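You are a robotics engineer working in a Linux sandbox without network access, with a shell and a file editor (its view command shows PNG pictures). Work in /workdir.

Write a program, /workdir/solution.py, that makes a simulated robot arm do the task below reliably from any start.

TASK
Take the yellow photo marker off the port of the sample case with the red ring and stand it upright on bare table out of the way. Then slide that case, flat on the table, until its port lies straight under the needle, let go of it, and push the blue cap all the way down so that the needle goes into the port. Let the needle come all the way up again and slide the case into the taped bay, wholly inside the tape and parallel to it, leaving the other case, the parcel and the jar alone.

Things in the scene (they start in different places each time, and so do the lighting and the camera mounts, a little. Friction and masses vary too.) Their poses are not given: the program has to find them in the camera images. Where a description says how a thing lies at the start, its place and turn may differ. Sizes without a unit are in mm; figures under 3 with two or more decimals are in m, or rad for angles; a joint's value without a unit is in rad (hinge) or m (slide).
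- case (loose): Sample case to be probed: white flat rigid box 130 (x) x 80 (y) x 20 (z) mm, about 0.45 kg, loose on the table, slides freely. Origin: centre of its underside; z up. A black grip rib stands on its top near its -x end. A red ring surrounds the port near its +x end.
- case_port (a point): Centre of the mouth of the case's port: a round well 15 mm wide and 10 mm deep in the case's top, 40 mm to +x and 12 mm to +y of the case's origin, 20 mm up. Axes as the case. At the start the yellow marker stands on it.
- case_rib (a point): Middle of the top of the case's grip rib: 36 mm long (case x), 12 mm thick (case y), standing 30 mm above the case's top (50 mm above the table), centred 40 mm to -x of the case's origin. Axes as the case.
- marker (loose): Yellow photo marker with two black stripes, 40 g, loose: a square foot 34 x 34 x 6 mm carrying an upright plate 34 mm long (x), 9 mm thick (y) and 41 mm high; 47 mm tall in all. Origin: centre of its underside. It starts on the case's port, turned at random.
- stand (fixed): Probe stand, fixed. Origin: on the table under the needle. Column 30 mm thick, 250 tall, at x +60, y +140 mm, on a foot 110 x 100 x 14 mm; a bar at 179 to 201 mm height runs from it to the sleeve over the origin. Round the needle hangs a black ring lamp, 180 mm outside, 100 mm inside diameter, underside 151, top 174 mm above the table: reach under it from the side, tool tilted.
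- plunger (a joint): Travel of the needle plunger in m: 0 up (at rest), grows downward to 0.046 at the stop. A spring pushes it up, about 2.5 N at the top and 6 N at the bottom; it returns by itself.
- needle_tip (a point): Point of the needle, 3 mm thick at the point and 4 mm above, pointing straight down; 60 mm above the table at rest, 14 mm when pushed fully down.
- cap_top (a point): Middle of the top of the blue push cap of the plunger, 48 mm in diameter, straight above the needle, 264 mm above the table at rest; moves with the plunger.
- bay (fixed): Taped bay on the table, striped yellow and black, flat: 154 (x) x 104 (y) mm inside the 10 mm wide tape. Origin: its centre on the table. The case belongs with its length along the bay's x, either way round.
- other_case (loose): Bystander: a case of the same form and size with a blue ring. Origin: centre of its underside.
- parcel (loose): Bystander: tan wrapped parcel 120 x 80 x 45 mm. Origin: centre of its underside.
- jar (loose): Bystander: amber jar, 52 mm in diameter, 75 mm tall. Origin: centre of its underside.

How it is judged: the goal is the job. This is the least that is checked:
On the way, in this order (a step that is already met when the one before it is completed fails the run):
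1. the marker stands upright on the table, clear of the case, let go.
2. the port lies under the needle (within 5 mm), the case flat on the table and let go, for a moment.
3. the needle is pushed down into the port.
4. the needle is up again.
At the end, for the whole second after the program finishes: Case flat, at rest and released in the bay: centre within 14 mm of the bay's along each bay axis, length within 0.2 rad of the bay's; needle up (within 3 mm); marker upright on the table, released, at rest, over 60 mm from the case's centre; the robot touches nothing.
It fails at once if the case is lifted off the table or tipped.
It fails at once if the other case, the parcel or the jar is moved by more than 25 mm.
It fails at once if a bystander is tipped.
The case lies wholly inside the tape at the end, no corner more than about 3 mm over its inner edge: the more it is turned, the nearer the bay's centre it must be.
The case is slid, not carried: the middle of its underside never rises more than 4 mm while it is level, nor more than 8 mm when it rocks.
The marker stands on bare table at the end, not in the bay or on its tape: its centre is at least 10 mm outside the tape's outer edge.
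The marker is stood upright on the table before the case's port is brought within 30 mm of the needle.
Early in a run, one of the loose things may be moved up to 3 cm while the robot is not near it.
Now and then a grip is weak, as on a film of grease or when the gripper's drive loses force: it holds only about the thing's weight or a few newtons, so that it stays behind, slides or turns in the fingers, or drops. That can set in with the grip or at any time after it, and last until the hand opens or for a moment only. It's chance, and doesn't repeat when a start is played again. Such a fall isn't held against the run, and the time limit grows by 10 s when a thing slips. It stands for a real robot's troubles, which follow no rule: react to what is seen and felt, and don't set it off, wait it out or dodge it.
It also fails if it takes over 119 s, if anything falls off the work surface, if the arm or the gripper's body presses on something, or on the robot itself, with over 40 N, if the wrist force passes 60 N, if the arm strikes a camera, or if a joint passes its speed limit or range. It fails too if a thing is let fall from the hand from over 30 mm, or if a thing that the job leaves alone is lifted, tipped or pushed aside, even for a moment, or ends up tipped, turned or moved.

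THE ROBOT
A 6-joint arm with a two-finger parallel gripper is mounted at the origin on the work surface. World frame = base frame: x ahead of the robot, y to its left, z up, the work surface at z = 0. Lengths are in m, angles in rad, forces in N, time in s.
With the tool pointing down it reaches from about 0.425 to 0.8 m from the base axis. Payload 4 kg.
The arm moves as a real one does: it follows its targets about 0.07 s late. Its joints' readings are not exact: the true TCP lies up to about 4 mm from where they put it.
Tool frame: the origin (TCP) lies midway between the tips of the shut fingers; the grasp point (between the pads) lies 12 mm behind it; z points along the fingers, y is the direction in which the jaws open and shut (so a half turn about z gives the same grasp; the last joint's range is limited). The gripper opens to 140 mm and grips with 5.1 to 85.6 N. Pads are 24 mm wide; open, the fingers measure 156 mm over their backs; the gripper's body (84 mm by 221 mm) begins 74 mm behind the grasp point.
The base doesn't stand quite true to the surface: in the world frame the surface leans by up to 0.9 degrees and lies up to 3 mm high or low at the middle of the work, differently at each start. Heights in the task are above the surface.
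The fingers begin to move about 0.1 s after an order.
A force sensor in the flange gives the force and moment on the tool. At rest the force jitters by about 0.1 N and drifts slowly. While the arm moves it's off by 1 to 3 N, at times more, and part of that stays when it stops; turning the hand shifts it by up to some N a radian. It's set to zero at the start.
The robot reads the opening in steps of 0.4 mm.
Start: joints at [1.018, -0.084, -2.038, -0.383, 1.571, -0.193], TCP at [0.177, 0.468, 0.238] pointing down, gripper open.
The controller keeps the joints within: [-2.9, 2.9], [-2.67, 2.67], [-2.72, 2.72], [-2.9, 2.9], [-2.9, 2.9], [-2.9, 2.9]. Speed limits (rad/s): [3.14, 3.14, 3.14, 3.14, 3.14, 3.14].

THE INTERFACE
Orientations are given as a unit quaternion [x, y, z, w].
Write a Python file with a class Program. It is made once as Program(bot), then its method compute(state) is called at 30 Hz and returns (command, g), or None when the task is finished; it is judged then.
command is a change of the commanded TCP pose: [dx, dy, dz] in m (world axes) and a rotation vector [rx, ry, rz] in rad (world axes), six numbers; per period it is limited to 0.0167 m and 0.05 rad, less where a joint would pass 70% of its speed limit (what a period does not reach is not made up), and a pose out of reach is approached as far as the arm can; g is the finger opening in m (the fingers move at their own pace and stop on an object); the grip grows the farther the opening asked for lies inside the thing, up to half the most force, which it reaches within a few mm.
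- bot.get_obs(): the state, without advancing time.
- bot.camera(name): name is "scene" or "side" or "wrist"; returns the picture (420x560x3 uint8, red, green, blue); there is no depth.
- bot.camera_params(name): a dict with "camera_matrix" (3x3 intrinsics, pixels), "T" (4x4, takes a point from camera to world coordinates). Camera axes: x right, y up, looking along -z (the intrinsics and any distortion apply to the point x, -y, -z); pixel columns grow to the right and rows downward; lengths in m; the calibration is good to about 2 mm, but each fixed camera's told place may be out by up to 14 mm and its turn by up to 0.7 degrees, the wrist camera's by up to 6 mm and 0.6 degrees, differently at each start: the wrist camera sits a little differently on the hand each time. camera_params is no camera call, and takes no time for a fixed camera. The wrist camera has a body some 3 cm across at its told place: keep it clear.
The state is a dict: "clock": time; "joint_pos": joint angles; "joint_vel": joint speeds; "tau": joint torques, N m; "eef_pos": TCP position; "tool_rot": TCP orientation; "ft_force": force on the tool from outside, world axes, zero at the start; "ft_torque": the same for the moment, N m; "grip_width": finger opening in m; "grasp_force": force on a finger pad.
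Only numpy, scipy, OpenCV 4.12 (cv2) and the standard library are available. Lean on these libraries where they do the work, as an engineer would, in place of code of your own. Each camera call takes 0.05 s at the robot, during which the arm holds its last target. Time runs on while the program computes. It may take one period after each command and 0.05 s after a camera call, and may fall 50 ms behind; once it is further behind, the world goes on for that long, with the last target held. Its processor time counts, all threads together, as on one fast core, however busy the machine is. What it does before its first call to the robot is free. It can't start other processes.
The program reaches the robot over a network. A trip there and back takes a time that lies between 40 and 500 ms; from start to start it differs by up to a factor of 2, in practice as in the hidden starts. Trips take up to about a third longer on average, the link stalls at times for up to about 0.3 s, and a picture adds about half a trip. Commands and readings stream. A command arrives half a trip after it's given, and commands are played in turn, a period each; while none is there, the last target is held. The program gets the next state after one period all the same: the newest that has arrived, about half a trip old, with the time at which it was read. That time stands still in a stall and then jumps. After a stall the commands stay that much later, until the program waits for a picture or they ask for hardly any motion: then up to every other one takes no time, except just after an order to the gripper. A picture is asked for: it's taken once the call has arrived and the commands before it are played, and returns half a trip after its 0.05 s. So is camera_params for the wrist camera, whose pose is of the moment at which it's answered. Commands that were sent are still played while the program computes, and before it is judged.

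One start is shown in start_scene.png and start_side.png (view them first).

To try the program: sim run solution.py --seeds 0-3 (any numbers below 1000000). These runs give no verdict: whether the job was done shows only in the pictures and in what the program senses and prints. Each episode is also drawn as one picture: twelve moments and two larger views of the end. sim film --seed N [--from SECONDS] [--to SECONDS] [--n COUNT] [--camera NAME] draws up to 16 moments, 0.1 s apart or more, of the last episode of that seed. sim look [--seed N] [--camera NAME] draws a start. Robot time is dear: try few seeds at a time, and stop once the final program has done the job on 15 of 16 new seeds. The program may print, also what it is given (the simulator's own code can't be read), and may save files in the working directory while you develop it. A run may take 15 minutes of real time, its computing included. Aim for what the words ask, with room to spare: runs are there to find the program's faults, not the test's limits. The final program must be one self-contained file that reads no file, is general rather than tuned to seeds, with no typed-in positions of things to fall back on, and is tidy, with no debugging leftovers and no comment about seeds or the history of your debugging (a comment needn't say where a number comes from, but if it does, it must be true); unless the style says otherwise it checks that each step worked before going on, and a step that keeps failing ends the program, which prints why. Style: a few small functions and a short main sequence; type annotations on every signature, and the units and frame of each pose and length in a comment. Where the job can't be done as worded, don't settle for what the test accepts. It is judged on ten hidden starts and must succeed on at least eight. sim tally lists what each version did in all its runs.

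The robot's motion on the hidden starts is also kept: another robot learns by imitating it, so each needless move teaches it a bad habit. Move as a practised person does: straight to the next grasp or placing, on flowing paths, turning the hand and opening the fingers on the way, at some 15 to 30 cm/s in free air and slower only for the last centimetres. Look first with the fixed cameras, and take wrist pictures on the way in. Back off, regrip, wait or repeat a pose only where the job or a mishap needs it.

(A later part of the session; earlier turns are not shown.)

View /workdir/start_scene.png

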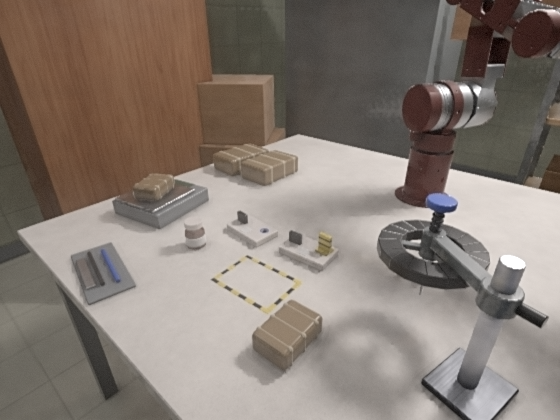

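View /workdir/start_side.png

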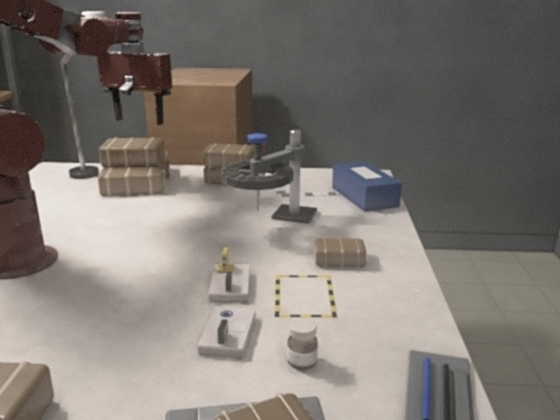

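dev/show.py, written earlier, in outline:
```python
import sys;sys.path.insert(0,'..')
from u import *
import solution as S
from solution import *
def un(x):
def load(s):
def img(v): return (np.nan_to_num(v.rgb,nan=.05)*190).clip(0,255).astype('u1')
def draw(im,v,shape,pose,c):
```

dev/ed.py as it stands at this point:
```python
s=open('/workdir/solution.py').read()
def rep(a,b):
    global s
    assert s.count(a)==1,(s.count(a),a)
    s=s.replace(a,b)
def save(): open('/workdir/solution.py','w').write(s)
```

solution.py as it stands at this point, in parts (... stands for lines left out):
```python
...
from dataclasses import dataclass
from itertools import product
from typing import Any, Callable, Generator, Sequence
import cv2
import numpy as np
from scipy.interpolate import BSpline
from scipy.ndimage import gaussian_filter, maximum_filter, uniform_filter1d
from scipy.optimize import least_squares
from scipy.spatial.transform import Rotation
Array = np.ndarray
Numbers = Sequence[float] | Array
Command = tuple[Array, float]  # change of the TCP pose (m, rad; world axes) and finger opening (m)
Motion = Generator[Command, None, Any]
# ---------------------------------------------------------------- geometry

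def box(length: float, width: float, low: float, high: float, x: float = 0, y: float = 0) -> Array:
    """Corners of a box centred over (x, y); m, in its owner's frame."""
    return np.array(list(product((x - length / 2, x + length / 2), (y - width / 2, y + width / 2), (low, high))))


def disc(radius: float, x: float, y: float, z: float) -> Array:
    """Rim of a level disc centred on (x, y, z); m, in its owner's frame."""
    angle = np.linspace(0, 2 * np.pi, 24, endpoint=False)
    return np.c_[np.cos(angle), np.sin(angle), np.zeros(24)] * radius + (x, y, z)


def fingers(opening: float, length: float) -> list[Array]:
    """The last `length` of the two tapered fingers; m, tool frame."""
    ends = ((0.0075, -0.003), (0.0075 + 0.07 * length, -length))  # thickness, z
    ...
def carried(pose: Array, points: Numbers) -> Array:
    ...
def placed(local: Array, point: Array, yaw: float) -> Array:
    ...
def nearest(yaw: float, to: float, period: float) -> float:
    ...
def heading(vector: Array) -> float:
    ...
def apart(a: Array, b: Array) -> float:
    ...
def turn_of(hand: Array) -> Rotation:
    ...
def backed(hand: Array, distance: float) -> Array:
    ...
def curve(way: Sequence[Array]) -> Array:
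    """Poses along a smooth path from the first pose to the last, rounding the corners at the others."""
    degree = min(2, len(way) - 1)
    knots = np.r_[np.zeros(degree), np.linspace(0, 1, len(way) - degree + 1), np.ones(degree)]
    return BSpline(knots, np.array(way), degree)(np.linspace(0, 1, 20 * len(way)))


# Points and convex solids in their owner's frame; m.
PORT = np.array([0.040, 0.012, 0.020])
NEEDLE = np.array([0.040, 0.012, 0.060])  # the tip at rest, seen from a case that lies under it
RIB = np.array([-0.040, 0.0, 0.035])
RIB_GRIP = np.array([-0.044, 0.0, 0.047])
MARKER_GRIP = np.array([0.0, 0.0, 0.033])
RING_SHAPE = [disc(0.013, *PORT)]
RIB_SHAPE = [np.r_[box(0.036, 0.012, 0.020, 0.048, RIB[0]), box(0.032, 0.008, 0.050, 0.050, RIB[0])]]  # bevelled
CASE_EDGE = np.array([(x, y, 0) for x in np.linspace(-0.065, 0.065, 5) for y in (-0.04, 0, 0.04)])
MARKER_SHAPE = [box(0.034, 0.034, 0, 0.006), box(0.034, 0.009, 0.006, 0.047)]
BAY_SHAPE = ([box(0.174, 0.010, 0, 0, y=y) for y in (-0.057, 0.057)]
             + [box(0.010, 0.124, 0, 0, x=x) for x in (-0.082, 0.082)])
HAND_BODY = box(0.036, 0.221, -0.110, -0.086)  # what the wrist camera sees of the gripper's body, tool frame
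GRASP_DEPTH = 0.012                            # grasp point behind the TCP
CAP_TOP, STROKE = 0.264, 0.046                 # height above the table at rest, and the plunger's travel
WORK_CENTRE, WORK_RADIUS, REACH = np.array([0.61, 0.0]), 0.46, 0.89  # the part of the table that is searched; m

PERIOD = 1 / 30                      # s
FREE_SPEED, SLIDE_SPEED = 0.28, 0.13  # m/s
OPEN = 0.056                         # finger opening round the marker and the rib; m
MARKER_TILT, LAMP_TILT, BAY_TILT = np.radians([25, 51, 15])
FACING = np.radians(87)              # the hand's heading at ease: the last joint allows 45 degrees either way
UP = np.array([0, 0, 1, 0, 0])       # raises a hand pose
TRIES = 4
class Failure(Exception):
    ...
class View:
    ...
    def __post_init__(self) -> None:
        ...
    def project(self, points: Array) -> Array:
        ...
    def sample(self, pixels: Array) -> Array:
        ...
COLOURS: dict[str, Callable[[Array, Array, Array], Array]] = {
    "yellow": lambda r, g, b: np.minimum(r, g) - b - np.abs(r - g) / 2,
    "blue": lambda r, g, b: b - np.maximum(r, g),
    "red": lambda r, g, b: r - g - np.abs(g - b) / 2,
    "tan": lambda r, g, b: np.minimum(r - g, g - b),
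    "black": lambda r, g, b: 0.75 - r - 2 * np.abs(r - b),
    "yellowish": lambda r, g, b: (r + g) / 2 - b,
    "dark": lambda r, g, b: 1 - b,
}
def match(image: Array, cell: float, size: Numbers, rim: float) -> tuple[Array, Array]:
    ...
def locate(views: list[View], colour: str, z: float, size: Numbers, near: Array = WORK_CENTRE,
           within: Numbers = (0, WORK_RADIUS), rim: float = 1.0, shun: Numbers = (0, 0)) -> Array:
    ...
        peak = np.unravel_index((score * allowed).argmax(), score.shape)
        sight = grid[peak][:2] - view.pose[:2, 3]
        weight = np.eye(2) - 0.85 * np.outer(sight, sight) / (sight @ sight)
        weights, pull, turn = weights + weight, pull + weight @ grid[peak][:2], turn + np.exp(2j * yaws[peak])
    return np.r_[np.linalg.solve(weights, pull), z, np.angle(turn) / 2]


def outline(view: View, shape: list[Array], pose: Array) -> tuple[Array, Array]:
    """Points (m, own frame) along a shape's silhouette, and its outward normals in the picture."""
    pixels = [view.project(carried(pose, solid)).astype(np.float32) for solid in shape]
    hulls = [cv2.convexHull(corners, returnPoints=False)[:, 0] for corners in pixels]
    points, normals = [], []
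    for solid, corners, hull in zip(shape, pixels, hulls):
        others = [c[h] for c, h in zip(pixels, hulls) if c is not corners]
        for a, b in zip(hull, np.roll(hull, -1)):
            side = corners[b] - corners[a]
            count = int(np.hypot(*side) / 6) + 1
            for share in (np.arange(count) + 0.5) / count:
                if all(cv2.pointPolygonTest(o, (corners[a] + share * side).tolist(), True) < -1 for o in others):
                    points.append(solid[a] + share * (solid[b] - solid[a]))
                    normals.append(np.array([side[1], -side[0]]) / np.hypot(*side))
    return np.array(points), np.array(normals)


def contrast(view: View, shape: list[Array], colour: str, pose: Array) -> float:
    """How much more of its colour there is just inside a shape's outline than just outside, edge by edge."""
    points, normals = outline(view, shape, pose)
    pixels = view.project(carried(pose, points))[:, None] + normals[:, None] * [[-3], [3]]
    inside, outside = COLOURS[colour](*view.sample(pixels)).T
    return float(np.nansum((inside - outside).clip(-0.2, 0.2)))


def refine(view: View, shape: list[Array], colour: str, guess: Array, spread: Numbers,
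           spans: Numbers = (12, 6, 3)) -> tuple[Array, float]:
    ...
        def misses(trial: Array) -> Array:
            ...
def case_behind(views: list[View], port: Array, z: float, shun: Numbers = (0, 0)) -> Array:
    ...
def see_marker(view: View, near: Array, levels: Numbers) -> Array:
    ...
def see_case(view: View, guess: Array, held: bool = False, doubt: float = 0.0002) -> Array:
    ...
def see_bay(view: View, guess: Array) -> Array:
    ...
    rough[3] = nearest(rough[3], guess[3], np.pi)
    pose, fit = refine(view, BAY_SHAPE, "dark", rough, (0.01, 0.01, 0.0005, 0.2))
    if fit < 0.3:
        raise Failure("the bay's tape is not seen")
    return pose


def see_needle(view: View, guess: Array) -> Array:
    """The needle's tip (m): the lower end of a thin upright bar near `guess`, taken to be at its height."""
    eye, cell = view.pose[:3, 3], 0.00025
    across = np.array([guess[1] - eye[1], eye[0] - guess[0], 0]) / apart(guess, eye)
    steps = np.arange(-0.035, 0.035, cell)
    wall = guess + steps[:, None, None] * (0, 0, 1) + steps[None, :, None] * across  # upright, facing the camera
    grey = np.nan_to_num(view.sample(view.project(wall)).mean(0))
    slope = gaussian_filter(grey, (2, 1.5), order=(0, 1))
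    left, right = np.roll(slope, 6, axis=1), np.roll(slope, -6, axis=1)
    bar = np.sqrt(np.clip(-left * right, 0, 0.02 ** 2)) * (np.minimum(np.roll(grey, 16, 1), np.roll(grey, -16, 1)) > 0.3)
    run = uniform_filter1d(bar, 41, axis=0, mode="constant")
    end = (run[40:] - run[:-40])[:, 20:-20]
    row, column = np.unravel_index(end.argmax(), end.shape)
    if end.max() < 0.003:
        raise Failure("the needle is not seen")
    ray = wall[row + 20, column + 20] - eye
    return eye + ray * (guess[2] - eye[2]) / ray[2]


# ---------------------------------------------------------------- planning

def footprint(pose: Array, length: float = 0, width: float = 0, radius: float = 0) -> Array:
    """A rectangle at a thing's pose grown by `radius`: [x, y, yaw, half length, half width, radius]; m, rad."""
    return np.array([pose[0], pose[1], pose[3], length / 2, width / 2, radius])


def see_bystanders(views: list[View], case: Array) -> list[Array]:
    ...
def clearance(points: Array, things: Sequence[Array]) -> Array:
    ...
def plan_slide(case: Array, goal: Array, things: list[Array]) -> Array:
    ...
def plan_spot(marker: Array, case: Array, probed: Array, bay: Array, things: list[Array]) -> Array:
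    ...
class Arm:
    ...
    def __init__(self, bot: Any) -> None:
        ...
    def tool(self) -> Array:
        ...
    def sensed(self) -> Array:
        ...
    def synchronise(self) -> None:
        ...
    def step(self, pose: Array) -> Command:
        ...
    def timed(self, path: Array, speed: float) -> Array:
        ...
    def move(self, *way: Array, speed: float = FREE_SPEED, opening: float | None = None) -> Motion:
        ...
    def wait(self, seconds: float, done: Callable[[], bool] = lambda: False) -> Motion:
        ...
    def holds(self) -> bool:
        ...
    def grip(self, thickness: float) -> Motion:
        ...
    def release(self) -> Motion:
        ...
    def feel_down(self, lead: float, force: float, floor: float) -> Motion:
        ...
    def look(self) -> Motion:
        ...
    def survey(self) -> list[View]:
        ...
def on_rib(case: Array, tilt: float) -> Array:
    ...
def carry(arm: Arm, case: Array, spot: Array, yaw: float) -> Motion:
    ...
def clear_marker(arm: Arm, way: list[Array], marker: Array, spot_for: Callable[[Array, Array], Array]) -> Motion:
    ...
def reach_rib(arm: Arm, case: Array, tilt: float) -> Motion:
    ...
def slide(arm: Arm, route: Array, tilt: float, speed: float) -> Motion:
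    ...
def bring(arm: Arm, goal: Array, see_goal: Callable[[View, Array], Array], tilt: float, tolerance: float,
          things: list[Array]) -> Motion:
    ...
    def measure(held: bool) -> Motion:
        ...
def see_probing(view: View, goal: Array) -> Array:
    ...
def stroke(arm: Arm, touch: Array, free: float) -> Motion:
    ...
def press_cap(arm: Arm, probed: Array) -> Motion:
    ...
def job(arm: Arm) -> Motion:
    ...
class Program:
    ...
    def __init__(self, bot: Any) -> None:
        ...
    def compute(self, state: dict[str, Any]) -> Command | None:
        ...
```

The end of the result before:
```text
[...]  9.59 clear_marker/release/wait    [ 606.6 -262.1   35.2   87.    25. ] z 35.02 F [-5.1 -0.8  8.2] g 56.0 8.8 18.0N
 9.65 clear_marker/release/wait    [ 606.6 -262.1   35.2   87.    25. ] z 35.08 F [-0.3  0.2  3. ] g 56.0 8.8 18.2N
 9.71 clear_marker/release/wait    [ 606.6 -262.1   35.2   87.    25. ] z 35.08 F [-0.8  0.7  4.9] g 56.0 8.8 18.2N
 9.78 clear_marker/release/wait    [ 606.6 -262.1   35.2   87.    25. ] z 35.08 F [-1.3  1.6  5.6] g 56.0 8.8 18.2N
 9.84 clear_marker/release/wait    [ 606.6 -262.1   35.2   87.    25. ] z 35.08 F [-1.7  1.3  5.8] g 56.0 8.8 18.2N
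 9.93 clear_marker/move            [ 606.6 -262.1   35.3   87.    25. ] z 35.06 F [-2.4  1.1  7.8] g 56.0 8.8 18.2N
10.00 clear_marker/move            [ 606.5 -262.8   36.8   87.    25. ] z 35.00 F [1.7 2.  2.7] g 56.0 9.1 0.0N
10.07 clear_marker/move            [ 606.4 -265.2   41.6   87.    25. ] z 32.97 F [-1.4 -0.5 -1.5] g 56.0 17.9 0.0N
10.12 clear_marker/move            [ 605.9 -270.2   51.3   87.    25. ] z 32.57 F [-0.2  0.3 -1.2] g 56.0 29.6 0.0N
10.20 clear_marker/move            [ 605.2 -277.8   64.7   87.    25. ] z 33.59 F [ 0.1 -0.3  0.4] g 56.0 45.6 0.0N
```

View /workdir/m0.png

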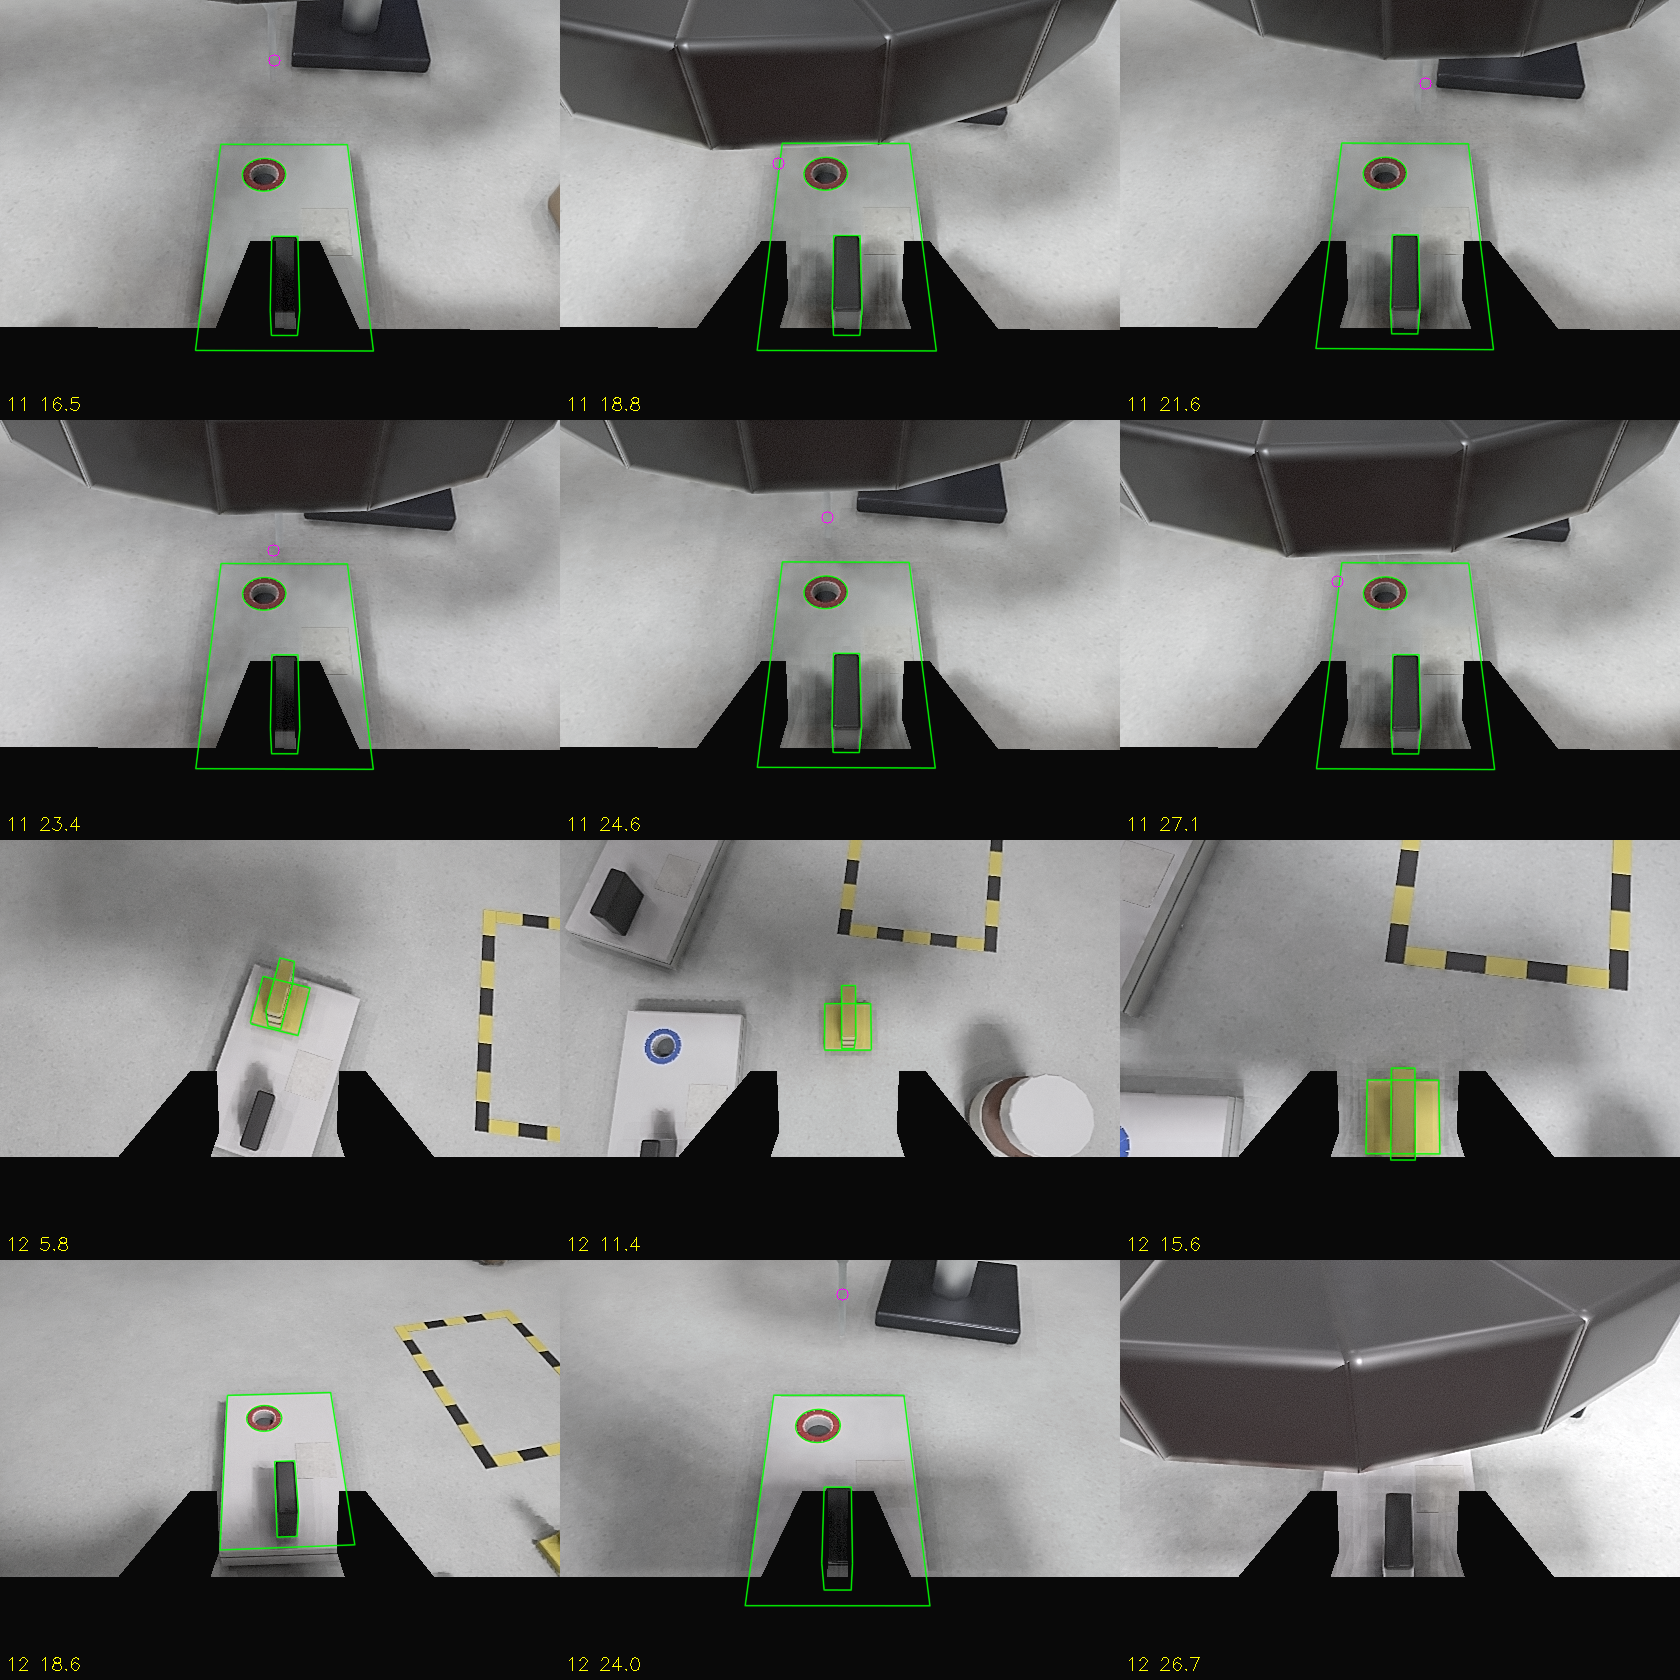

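```bash
cd /workdir/dev; cat > t8.py <<'E'
from show import *
import time
def lampfit(v,guess,rad):
    shape=[np.r_[disc(rad,0,0,.151),disc(rad,0,0,.174)]]
    eye=v.pose[:3,3];d=np.r_[(guess[:2]-eye[:2])/apart(guess,eye),0,0]
    base=np.r_[guess[:2],guess[2]-.06,0]
    p=max((base+s*d for s in np.arange(-.025,.025,.002)),key=lambda p:contrast(v,shape,'dark',p))
    return refine(v,shape,'dark',p,(.01,.01,.0001,.001),(20,10,5,4))
if __name__=='__main__':
  E=[];out=[]
  for s in (0,2,3,4,5,6,7,8,9,10,13,14,11,12):
    for n,t,a,k,r,f in [c for c in load(s)['calls'] if c[0]=='see_needle'][:3]:
        v,g=un(a);t0=time.process_time()
        p,q=lampfit(v,r+(.006,.006,0),.091);eye=v.pose[:3,3];d=(r[:2]-eye[:2])/apart(r,eye)
        e=(p[:2]-r[:2])*1e3;e=np.array([e@d,e@(-d[1],d[0])])
        print(s,t,'dist %.0f'%(apart(r,eye)*1e3),e.round(1),round(q,2),round(time.process_time()-t0,2))
        if s<11 or s>12:
            if q>.5 and apart(r,eye)<.18:E.append(e)
        if s in (5,11,12):
            im=img(v);draw(im,v,[np.r_[disc(.091,0,0,.151),disc(.091,0,0,.174)]],p,(0,255,0));out.append(im[:220])
            g=np.nan_to_num(v.rgb[:220]);c=v.project(p[:3]+(0,0,.07)).astype(int);w=g[max(c[1]-55,0):,c[0]-70:c[0]+70][:110];w=np.pad(w,((0,110-len(w)),(0,0),(0,0)))
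            out.append(cv2.resize(((w-np.median(w))*700+128).clip(0,255).astype('u1')[:110],(560,440),interpolation=cv2.INTER_CUBIC))
            out[-2]=np.vstack([out[-2],out[-2]*0])
  print(np.mean(E,0),np.std(E,0));sheet(out,4)
E
python3 t8.py
```

View /workdir/m0.png

```text
0 18.2167 dist 211 [-8.3 -4.8] 0.0 0.12
0 19.7833 dist 166 [ 0.2 -2.3] 0.62 0.22
0 21.4333 dist 164 [ 0.8 -2.8] 0.64 0.3
2 17.3417 dist 190 [0.1 0.3] 0.75 0.22
2 18.8917 dist 167 [-0.4 -0.9] 0.7 0.29
2 26.1667 dist 167 [-0.  -0.8] 0.67 0.3
3 18.325 dist 196 [-20.3  -9.7] 0.3 0.25
3 20.0417 dist 166 [1.9 0.7] 0.52 0.27
3 27.8833 dist 167 [2.1 0.6] 0.55 0.27
4 17.0833 dist 207 [-4.4 -5. ] 0.0 0.19
4 18.9167 dist 173 [ 3.7 -2.8] 0.58 0.26
4 25.975 dist 175 [ 2.6 -2.6] 0.65 0.26
5 18.45 dist 207 [-10.   -4.5] 0.0 0.2
5 20.3333 dist 176 [-0.5 -2.1] 0.7 0.27
5 29.1333 dist 175 [-0.5 -2.2] 0.72 0.27
6 17.7417 dist 196 [-4.8 -5.9] 0.09 0.23
6 19.4417 dist 166 [ 2.1 -3.4] 0.53 0.28
6 27.7 dist 166 [ 2.4 -4.2] 0.57 0.28
7 17.025 dist 196 [-22.7  -7.3] 0.13 0.25
7 18.6667 dist 168 [1.4 1.5] 0.57 0.27
7 26.55 dist 168 [1.4 0.9] 0.58 0.27
8 19.075 dist 199 [-23.6 -13.2] 0.18 0.25
8 21.0 dist 167 [ 3.6 -0.1] 0.6 0.27
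8 28.475 dist 168 [3.4 0.1] 0.64 0.28
9 16.7333 dist 195 [  2.6 -10.3] 0.6 0.22
9 18.2833 dist 169 [ 1.6 -2.9] 0.61 0.26
9 26.5333 dist 169 [ 1.7 -3. ] 0.56 0.19
10 17.2167 dist 185 [ 1.2 -3.7] 0.63 0.16
10 18.6917 dist 172 [ 0.6 -3.1] 0.72 0.15
10 26.2667 dist 173 [ 0.4 -3.2] 0.74 0.15
13 16.225 dist 189 [ 0.8 -2.2] 0.61 0.16
13 17.65 dist 170 [-0.4 -2.9] 0.65 0.21
13 25.6167 dist 169 [-0.  -2.5] 0.71 0.17
14 19.4583 dist 192 [-9.1 -1.4] 0.12 0.15
14 21.2833 dist 171 [ 2.8 -2. ] 0.55 0.16
14 30.2583 dist 171 [ 2.7 -2.3] 0.45 0.17
11 16.5167 dist 226 [-14.9  -3.5] 0.2 0.19
11 18.7667 dist 144 [  7.4 -20.2] 0.48 0.28
11 21.5583 dist 203 [-19.6   3.8] 0.54 0.18
12 24.0 dist 239 [-19.3  -5.6] 0.0 0.18
[ 1.3414 -1.7342] [1.3355 1.5919]
```

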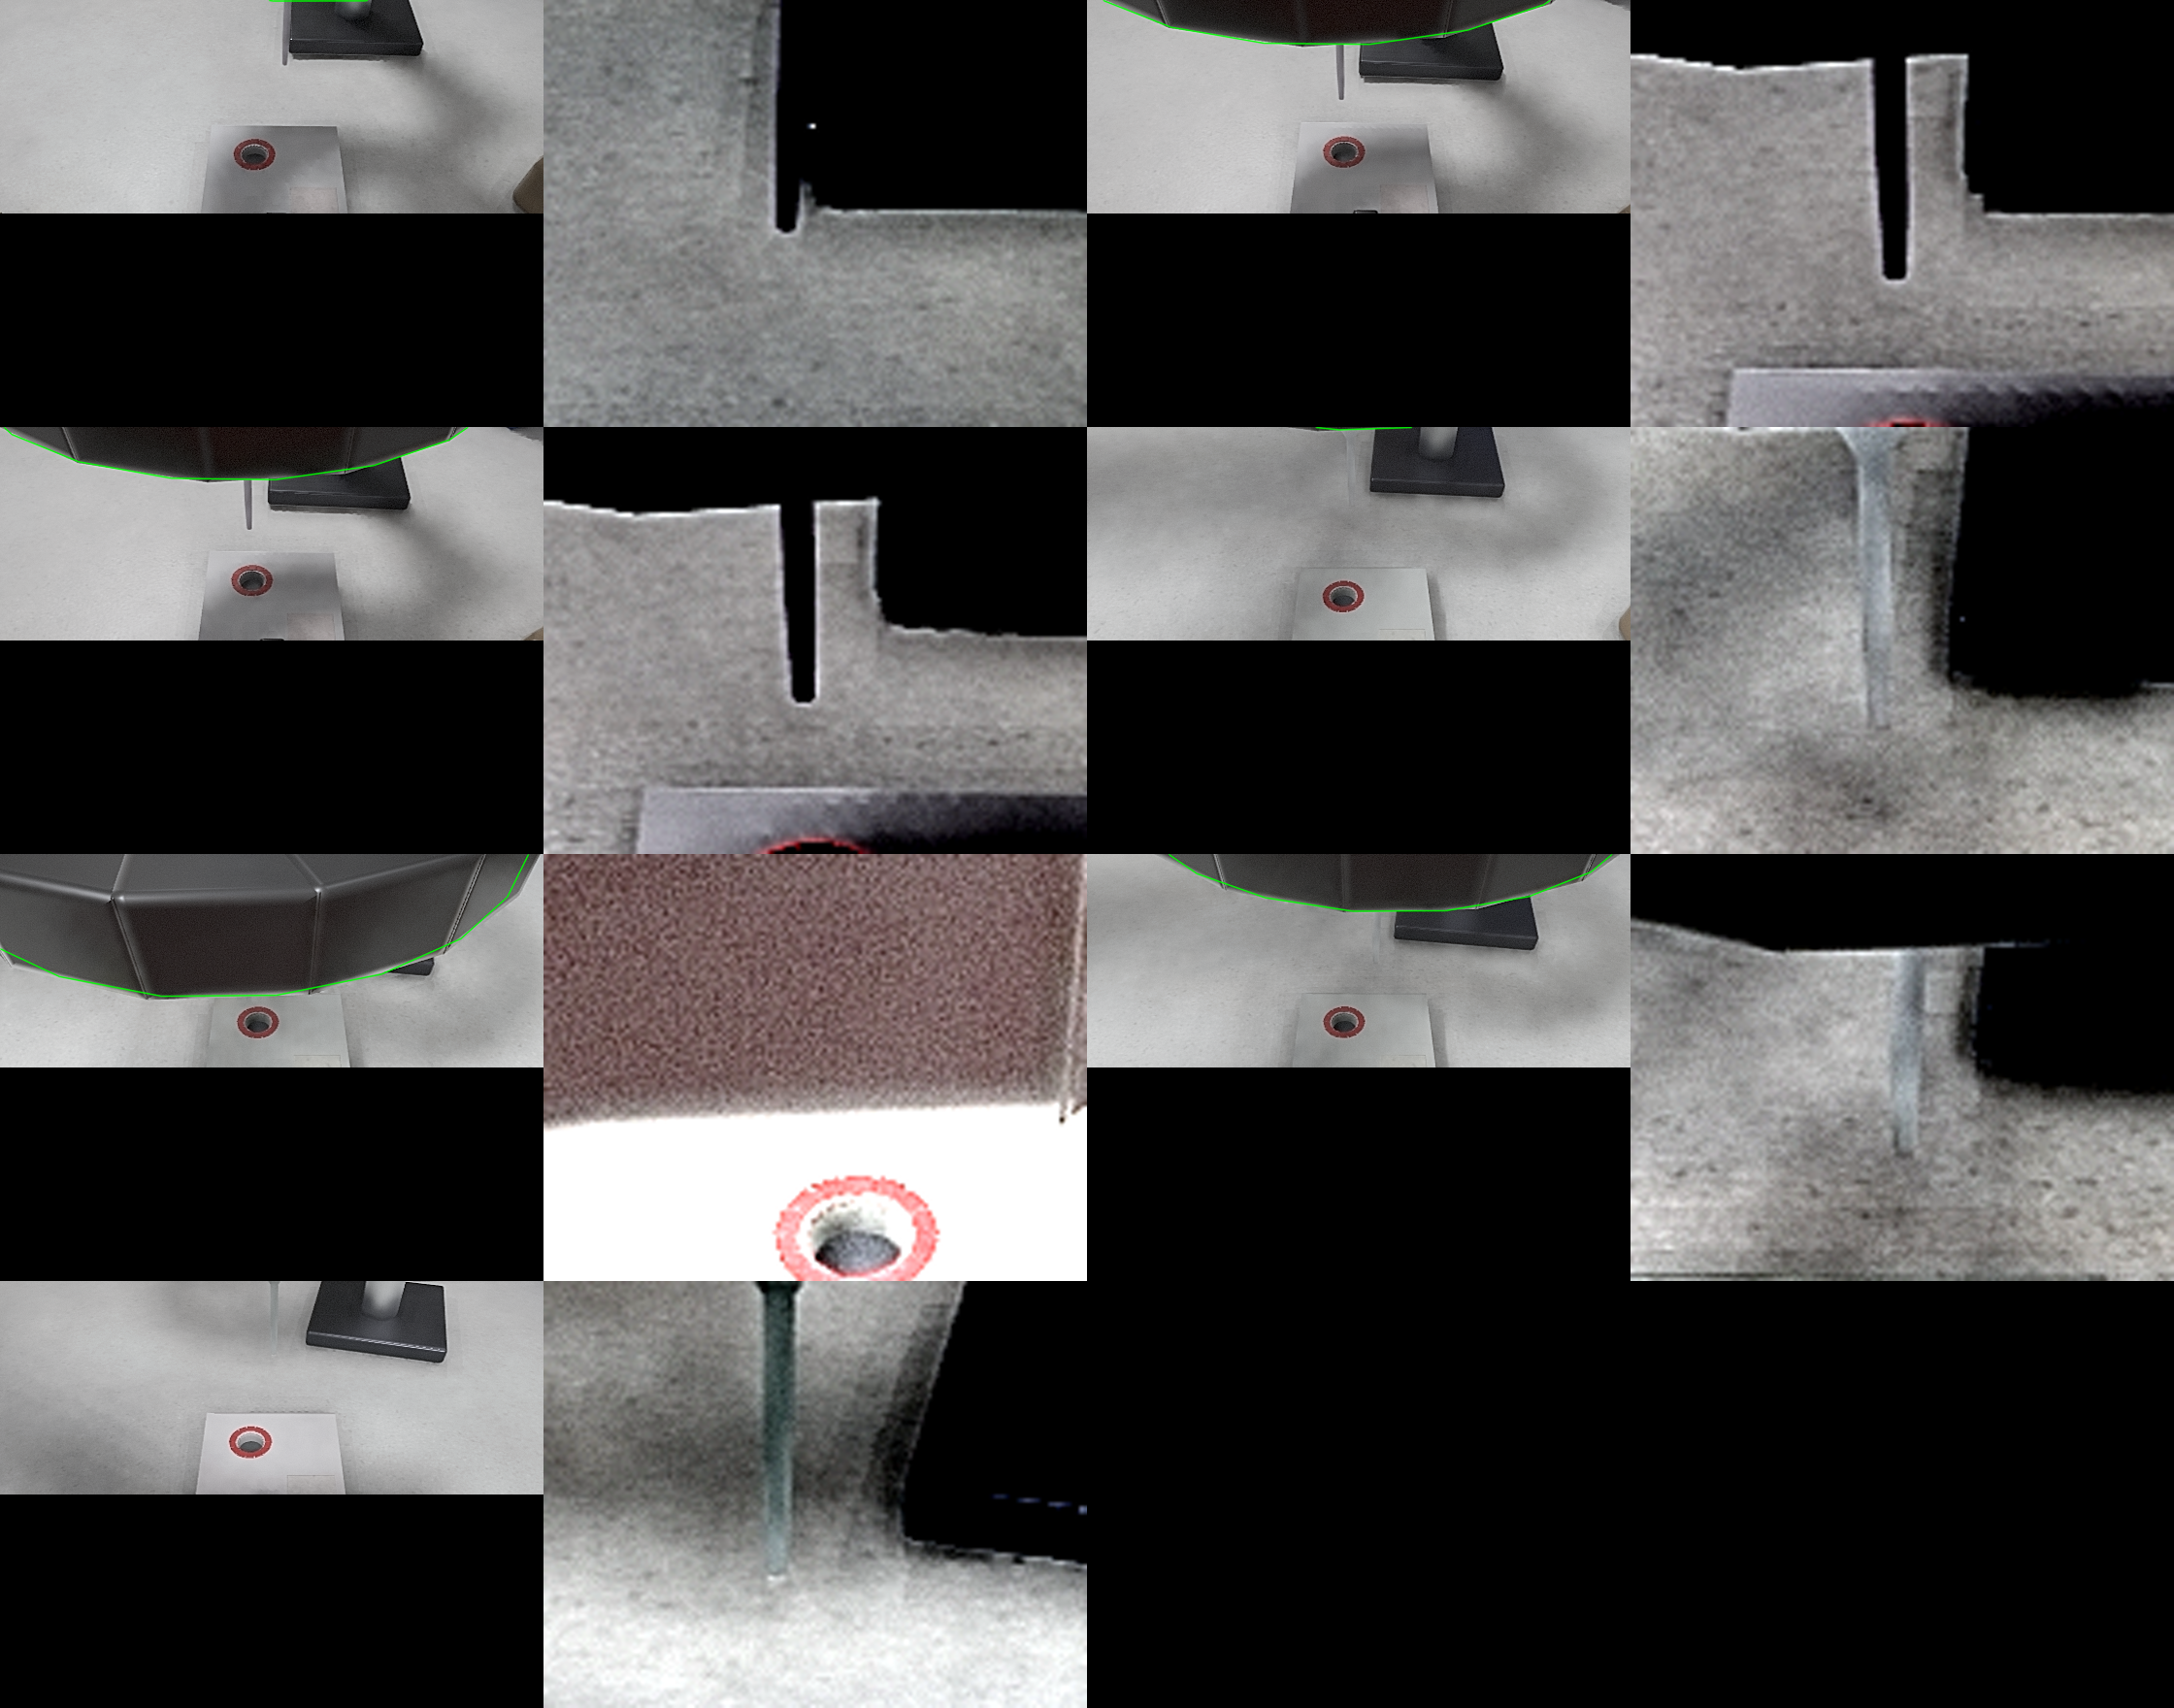

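```bash
cd /workdir/dev; python3 - <<'E'
from ed import *
import ed
a=ed.s.index('def outline');b=ed.s.index('def contrast')
ed.s=ed.s[:a]+'''def outline(view: View, shape: list[Array], pose: Array) -> tuple[Array, Array]:
    """Points (m, own frame) along a shape's silhouette, and its outward normals in the picture."""
    pixels = [view.project(carried(pose, solid)).astype(np.float32) for solid in shape]
    hulls = [cv2.convexHull(corners, returnPoints=False)[:, 0] for corners in pixels]
    points, normals = [], []
    for solid, corners, hull in zip(shape, pixels, hulls):
        loop = np.append(hull, hull[0])
        sides = np.diff(corners[loop], axis=0)
        ends = np.r_[0, np.hypot(*sides.T).cumsum()]
        side, share = np.divmod(np.interp(np.arange(2, ends[-1], 5), ends, np.arange(len(loop))), 1)
        side, share = side.astype(int), share[:, None]
        free = np.ones(len(side), bool)
        for other in (c[h] for c, h in zip(pixels, hulls) if c is not corners):
            free &= [cv2.pointPolygonTest(other, p, True) < -1 for p in corners[hull[side]] + share * sides[side]]
        points.append((solid[hull[side]] + share * np.diff(solid[loop], axis=0)[side])[free])
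        normals.append((sides[side, ::-1] * (1, -1) / np.diff(ends)[side, None])[free])
    return np.vstack(points), np.vstack(normals)


'''+ed.s[b:]
a=ed.s.index('def see_needle');b=ed.s.index('# ---------------------------------------------------------------- planning')
ed.s=ed.s[:a]+'''def see_lamp(view: View, guess: Array) -> tuple[Array, float]:
    """The needle's tip (m), near `guess`, as the ring lamp's lower rim places it, and how well the rim fits."""
    sight = (guess - view.pose[:3, 3]) * (1, 1, 0) / apart(guess, view.pose[:3, 3])
    trials = [np.append(guess + shift * sight, 0) for shift in np.arange(-0.03, 0.03, 0.002)]
    rough = max(trials, key=lambda trial: contrast(view, LAMP_SHAPE, "dark", trial))
    pose, fit = max((refine(view, LAMP_SHAPE, "dark", rough + (0, 0, 0, turn), (0.01, 0.01, 0.0001, 0.2), (20, 10, 4))
                     for turn in (-0.13, 0, 0.13)), key=lambda f: f[1])
    return pose[:3], fit


def see_bar_end(view: View, guess: Array, doubt: float) -> tuple[Array, float]:
    """Lower end (m) of a thin upright bar, level with `guess` and within `doubt` (m) of it, and how clear it is."""
    eye, cell = view.pose[:3, 3], 0.00025
    across = np.array([guess[1] - eye[1], eye[0] - guess[0], 0]) / apart(guess, eye)
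    steps = np.arange(-doubt - 0.01, doubt + 0.01, cell)
    wall = guess + steps[:, None, None] * (0, 0, 1) + steps[None, :, None] * across  # upright, facing the camera
    r, g, b = np.nan_to_num(view.sample(view.project(wall)))
    # Steel can be as bright as the table, so tint counts too, each measured against the table's own grain.
    slope = gaussian_filter(np.array([r + g + b, r - b, r + b - 2 * g]), (0, 2, 2.5), order=(0, 0, 1))
    slope /= np.median(np.abs(slope[:, g > 0.4]), axis=1)[:, None, None]
    bar = np.sqrt((-np.roll(slope, 6, axis=2) * np.roll(slope, -6, axis=2)).sum(0).clip(0, 25)) * (g > 0.3)
    run = uniform_filter1d(bar, 41, axis=0)
    end = (run[60:-20] - run[20:-60])[:, 40:-40]
    end = gaussian_filter(end, (0, 2))
    row, column = np.unravel_index(end.argmax(), end.shape)
    ray = wall[row + 40, column + 40] - eye
    return eye + ray * (guess[2] - eye[2]) / ray[2], end.max()


def see_needle(view: View, guess: Array) -> Array:
    """The needle's tip (m) near `guess` and level with it: seen itself if it stands out, else by the lamp."""
    by_lamp, fit = see_lamp(view, guess)
    tip, clearness = see_bar_end(view, by_lamp, 0.006) if fit > 0.6 else see_bar_end(view, guess, 0.025)
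    if clearness < 1.5 and fit <= 0.6:
        raise Failure("neither the needle nor the lamp is seen")
    return tip if clearness >= 1.5 else by_lamp


'''+ed.s[b:]
rep('''def disc(radius: float, x: float, y: float, z: float) -> Array:
    """Rim of a level disc centred on (x, y, z); m, in its owner's frame."""
    angle = np.linspace(0, 2 * np.pi, 24, endpoint=False)
    return np.c_[np.cos(angle), np.sin(angle), np.zeros(24)] * radius + (x, y, z)''','''def disc(radius: float, x: float, y: float, z: float) -> Array:
    """Corners of a level, sixteen-sided disc centred on (x, y, z); m, in its owner's frame."""
    angle = np.arange(16) * np.pi / 8
    return np.c_[np.cos(angle), np.sin(angle), np.zeros(16)] * radius / np.cos(np.pi / 16) + (x, y, z)''')
rep('HAND_BODY =','LAMP_SHAPE = [np.r_[disc(0.09, 0, 0, 0.091), disc(0.09, 0, 0, 0.114)]]  # from the needle\'s tip at rest\nHAND_BODY =')
rep('disc(0.013, *PORT)','disc(0.0128, *PORT)')
save()
E
cat > t8.py <<'E'
from show import *
import time
E=[];out=[]
for s in sys.argv[1:]:
    for n,t,a,k,r,f in [c for c in load(s)['calls'] if c[0]=='see_needle'][:3]:
        v,g=un(a);t0=time.process_time()
        p,q=see_lamp(v,g);t1=time.process_time();b,c=see_bar_end(v,p if q>.6 else g,.006 if q>.6 else .025);w,cw=see_bar_end(v,g,.025)
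        eye=v.pose[:3,3];d=(b[:2]-eye[:2])/apart(b,eye)
        F=lambda e:(np.array([e[:2]@d,e[:2]@(-d[1],d[0])])*1e3).round(1)
        print(s,round(t,1),'dist %.0f'%(apart(b,eye)*1e3),'lamp',F(p-b),round(q,2),'clear %.1f'%c,'wide',F(w-b),'%.1f'%cw,'old',F(r-b) if r is not None else None,round(t1-t0,2))
        if q>.6:E.append(F(p-b))
        cc=v.project(b);w=cv2.getRectSubPix(np.nan_to_num(v.rgb),(41,51),cc.tolist())
        w=cv2.resize(((w-np.median(w))*500+128).clip(0,255).astype('u1'),None,fx=4,fy=4,interpolation=cv2.INTER_CUBIC);cv2.line(w,(0,102),(50,102),(255,0,0));cv2.line(w,(82,150),(82,204),(255,0,0));cv2.putText(w,s,(2,198),0,.5,(255,0,0));out.append(w)
print(np.mean(E,0),np.std(E,0));sheet(out,10)
E
python3 t8.py 0 1 2 3 4 5 6 7 8 9 10 11 12 13 14
```

View /workdir/m0.png

```text
0 18.2 dist 208 lamp [-38.9 -41.6] 0.3 clear 3.9 wide [0. 0.] 3.9 old [2.6 0.3] 0.17
0 19.8 dist 163 lamp [ 3. -3.] 0.76 clear 3.8 wide [ 0. -0.] 3.9 old [ 2.8 -0.8] 0.16
0 21.4 dist 163 lamp [ 2.4 -3. ] 0.72 clear 3.7 wide [ 0. -0.] 3.8 old [ 1.6 -0. ] 0.17
1 16.9 dist 204 lamp [-30.6   1.7] 0.28 clear 3.8 wide [0. 0.] 3.8 old [1.5 0. ] 0.17
2 17.3 dist 189 lamp [ 0.6 -0.2] 0.8 clear 4.3 wide [-0.2  0.2] 4.4 old [ 0.4 -0.3] 0.16
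2 18.9 dist 165 lamp [ 1.6 -0.5] 0.75 clear 3.9 wide [ 0.2 -0. ] 4.0 old [2.1 0.5] 0.17
2 26.2 dist 167 lamp [ 0.3 -0.5] 0.68 clear 3.7 wide [-0. -0.] 3.8 old [0.2 0.5] 0.17
3 18.3 dist 194 lamp [-26.9   0.1] 0.29 clear 3.6 wide [0. 0.] 3.6 old [ 2.  -0.5] 0.17
3 20.0 dist 165 lamp [3.7 1.5] 0.72 clear 3.9 wide [0.2 0.2] 3.9 old [1.6 0.2] 0.17
3 27.9 dist 166 lamp [3.4 1.5] 0.75 clear 4.3 wide [-0.1 -0. ] 4.2 old [1.1 0.2] 0.17
4 17.1 dist 206 lamp [-32.9 -26.7] 0.27 clear 3.7 wide [0. 0.] 3.7 old [ 1.8 -0. ] 0.17
4 18.9 dist 172 lamp [ 5.1 -3.5] 0.77 clear 3.4 wide [-2.6 -1. ] 3.2 old [ 1.4 -0.6] 0.17
4 26.0 dist 172 lamp [ 5.1 -3.5] 0.78 clear 3.9 wide [0.2 0.1] 3.8 old [ 2.5 -0.9] 0.16
5 18.4 dist 206 lamp [-34.5  -5.7] 0.21 clear 3.3 wide [0. 0.] 3.3 old [ 0.8 -0.5] 0.17
5 20.3 dist 174 lamp [ 1.5 -1.7] 0.76 clear 3.8 wide [ 0.1 -0. ] 3.9 old [1.9 0.5] 0.16
5 29.1 dist 174 lamp [ 0.6 -2.2] 0.74 clear 4.1 wide [0.2 0.1] 4.1 old [ 1.1 -0.2] 0.16
6 17.7 dist 196 lamp [-28.8 -21.5] 0.29 clear 3.7 wide [0. 0.] 3.7 old [0.3 0.3] 0.17
6 19.4 dist 163 lamp [ 5.  -3.7] 0.75 clear 4.1 wide [ 0.  -0.2] 4.1 old [ 2.6 -0.7] 0.17
6 27.7 dist 165 lamp [ 3.3 -4.2] 0.82 clear 4.1 wide [0.1 0.1] 4.1 old [ 0.6 -0.4] 0.17
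7 17.0 dist 194 lamp [-19.6  -3.7] 0.21 clear 3.9 wide [0. 0.] 3.9 old [2.  0.5] 0.17
7 18.7 dist 168 lamp [1.4 2.7] 0.85 clear 4.1 wide [-0.1  0.2] 4.1 old [-0.1  0.7] 0.17
7 26.6 dist 168 lamp [1.4 2. ] 0.84 clear 3.9 wide [ 0.1 -0.2] 4.0 old [-0.2  0.6] 0.15
8 19.1 dist 199 lamp [-24.6  -5.5] 0.27 clear 4.1 wide [0. 0.] 4.1 old [0.  0.3] 0.15
8 21.0 dist 166 lamp [5.1 0.7] 0.66 clear 3.9 wide [-0.2  0.1] 3.9 old [1.5 0.4] 0.16
8 28.5 dist 167 lamp [4.5 1. ] 0.69 clear 3.8 wide [ 0.3 -0.2] 3.8 old [1.2 0.3] 0.15
9 16.7 dist 193 lamp [-24.1  12.7] 0.17 clear 3.9 wide [0. 0.] 3.9 old [2.2 0.5] 0.11
9 18.3 dist 167 lamp [ 3.7 -2.7] 0.74 clear 4.0 wide [0.1 0.1] 4.0 old [ 1.8 -0.6] 0.11
9 26.5 dist 168 lamp [ 3.6 -3. ] 0.73 clear 3.9 wide [0.2 0.1] 3.9 old [ 1.7 -0.7] 0.11
10 17.2 dist 183 lamp [ 3.5 -4.2] 0.74 clear 4.4 wide [-0.1 -0.3] 4.3 old [ 2.1 -1. ] 0.11
10 18.7 dist 170 lamp [ 3. -4.] 0.78 clear 4.1 wide [ 0.1 -0. ] 4.1 old [ 2.4 -1. ] 0.11
10 26.3 dist 170 lamp [ 2.7 -4.2] 0.81 clear 4.4 wide [-0.2  0.1] 4.4 old [ 2.3 -1.1] 0.11
11 16.5 dist 206 lamp [-31.8  -3.2] 0.12 clear 3.7 wide [0. 0.] 3.7 old [19.6 -0.3] 0.12
11 18.8 dist 149 lamp [  2.3 -16.7] 0.52 clear 2.0 wide [0. 0.] 2.0 old [-5.5  3.3] 0.12
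11 21.6 dist 178 lamp [-19.8  22.4] 0.13 clear 3.9 wide [0. 0.] 3.9 old [24.6 -3.8] 0.12
12 24.0 dist 197 lamp [-30.9   9.8] 0.12 clear 3.5 wide [0. 0.] 3.5 old [41.4  0.3] 0.14
13 16.2 dist 188 lamp [ 1.6 -2.7] 0.95 clear 4.0 wide [-0.  0.] 3.9 old [ 0.6 -0.5] 0.13
13 17.6 dist 170 lamp [ 0.2 -3. ] 0.69 clear 4.1 wide [0.2 0.2] 4.0 old [ 0.5 -0.3] 0.11
13 25.6 dist 168 lamp [ 1.4 -2.7] 0.7 clear 4.1 wide [ 0.  -0.1] 4.1 old [ 1.4 -0.4] 0.11
14 19.5 dist 193 lamp [ 4.2 -0.7] 0.7 clear 4.6 wide [-0.2 -0.1] 4.6 old [-1.4  0.1] 0.09
14 21.3 dist 169 lamp [ 4.5 -1.4] 0.54 clear 4.6 wide [0. 0.] 4.6 old [ 1.7 -0. ] 0.11
14 30.3 dist 170 lamp [ 3.6 -2.2] 0.63 clear 4.5 wide [0.  0.1] 4.6 old [1.1 0.1] 0.15
[ 2.7963 -1.7037] [1.5269 2.086 ]
```

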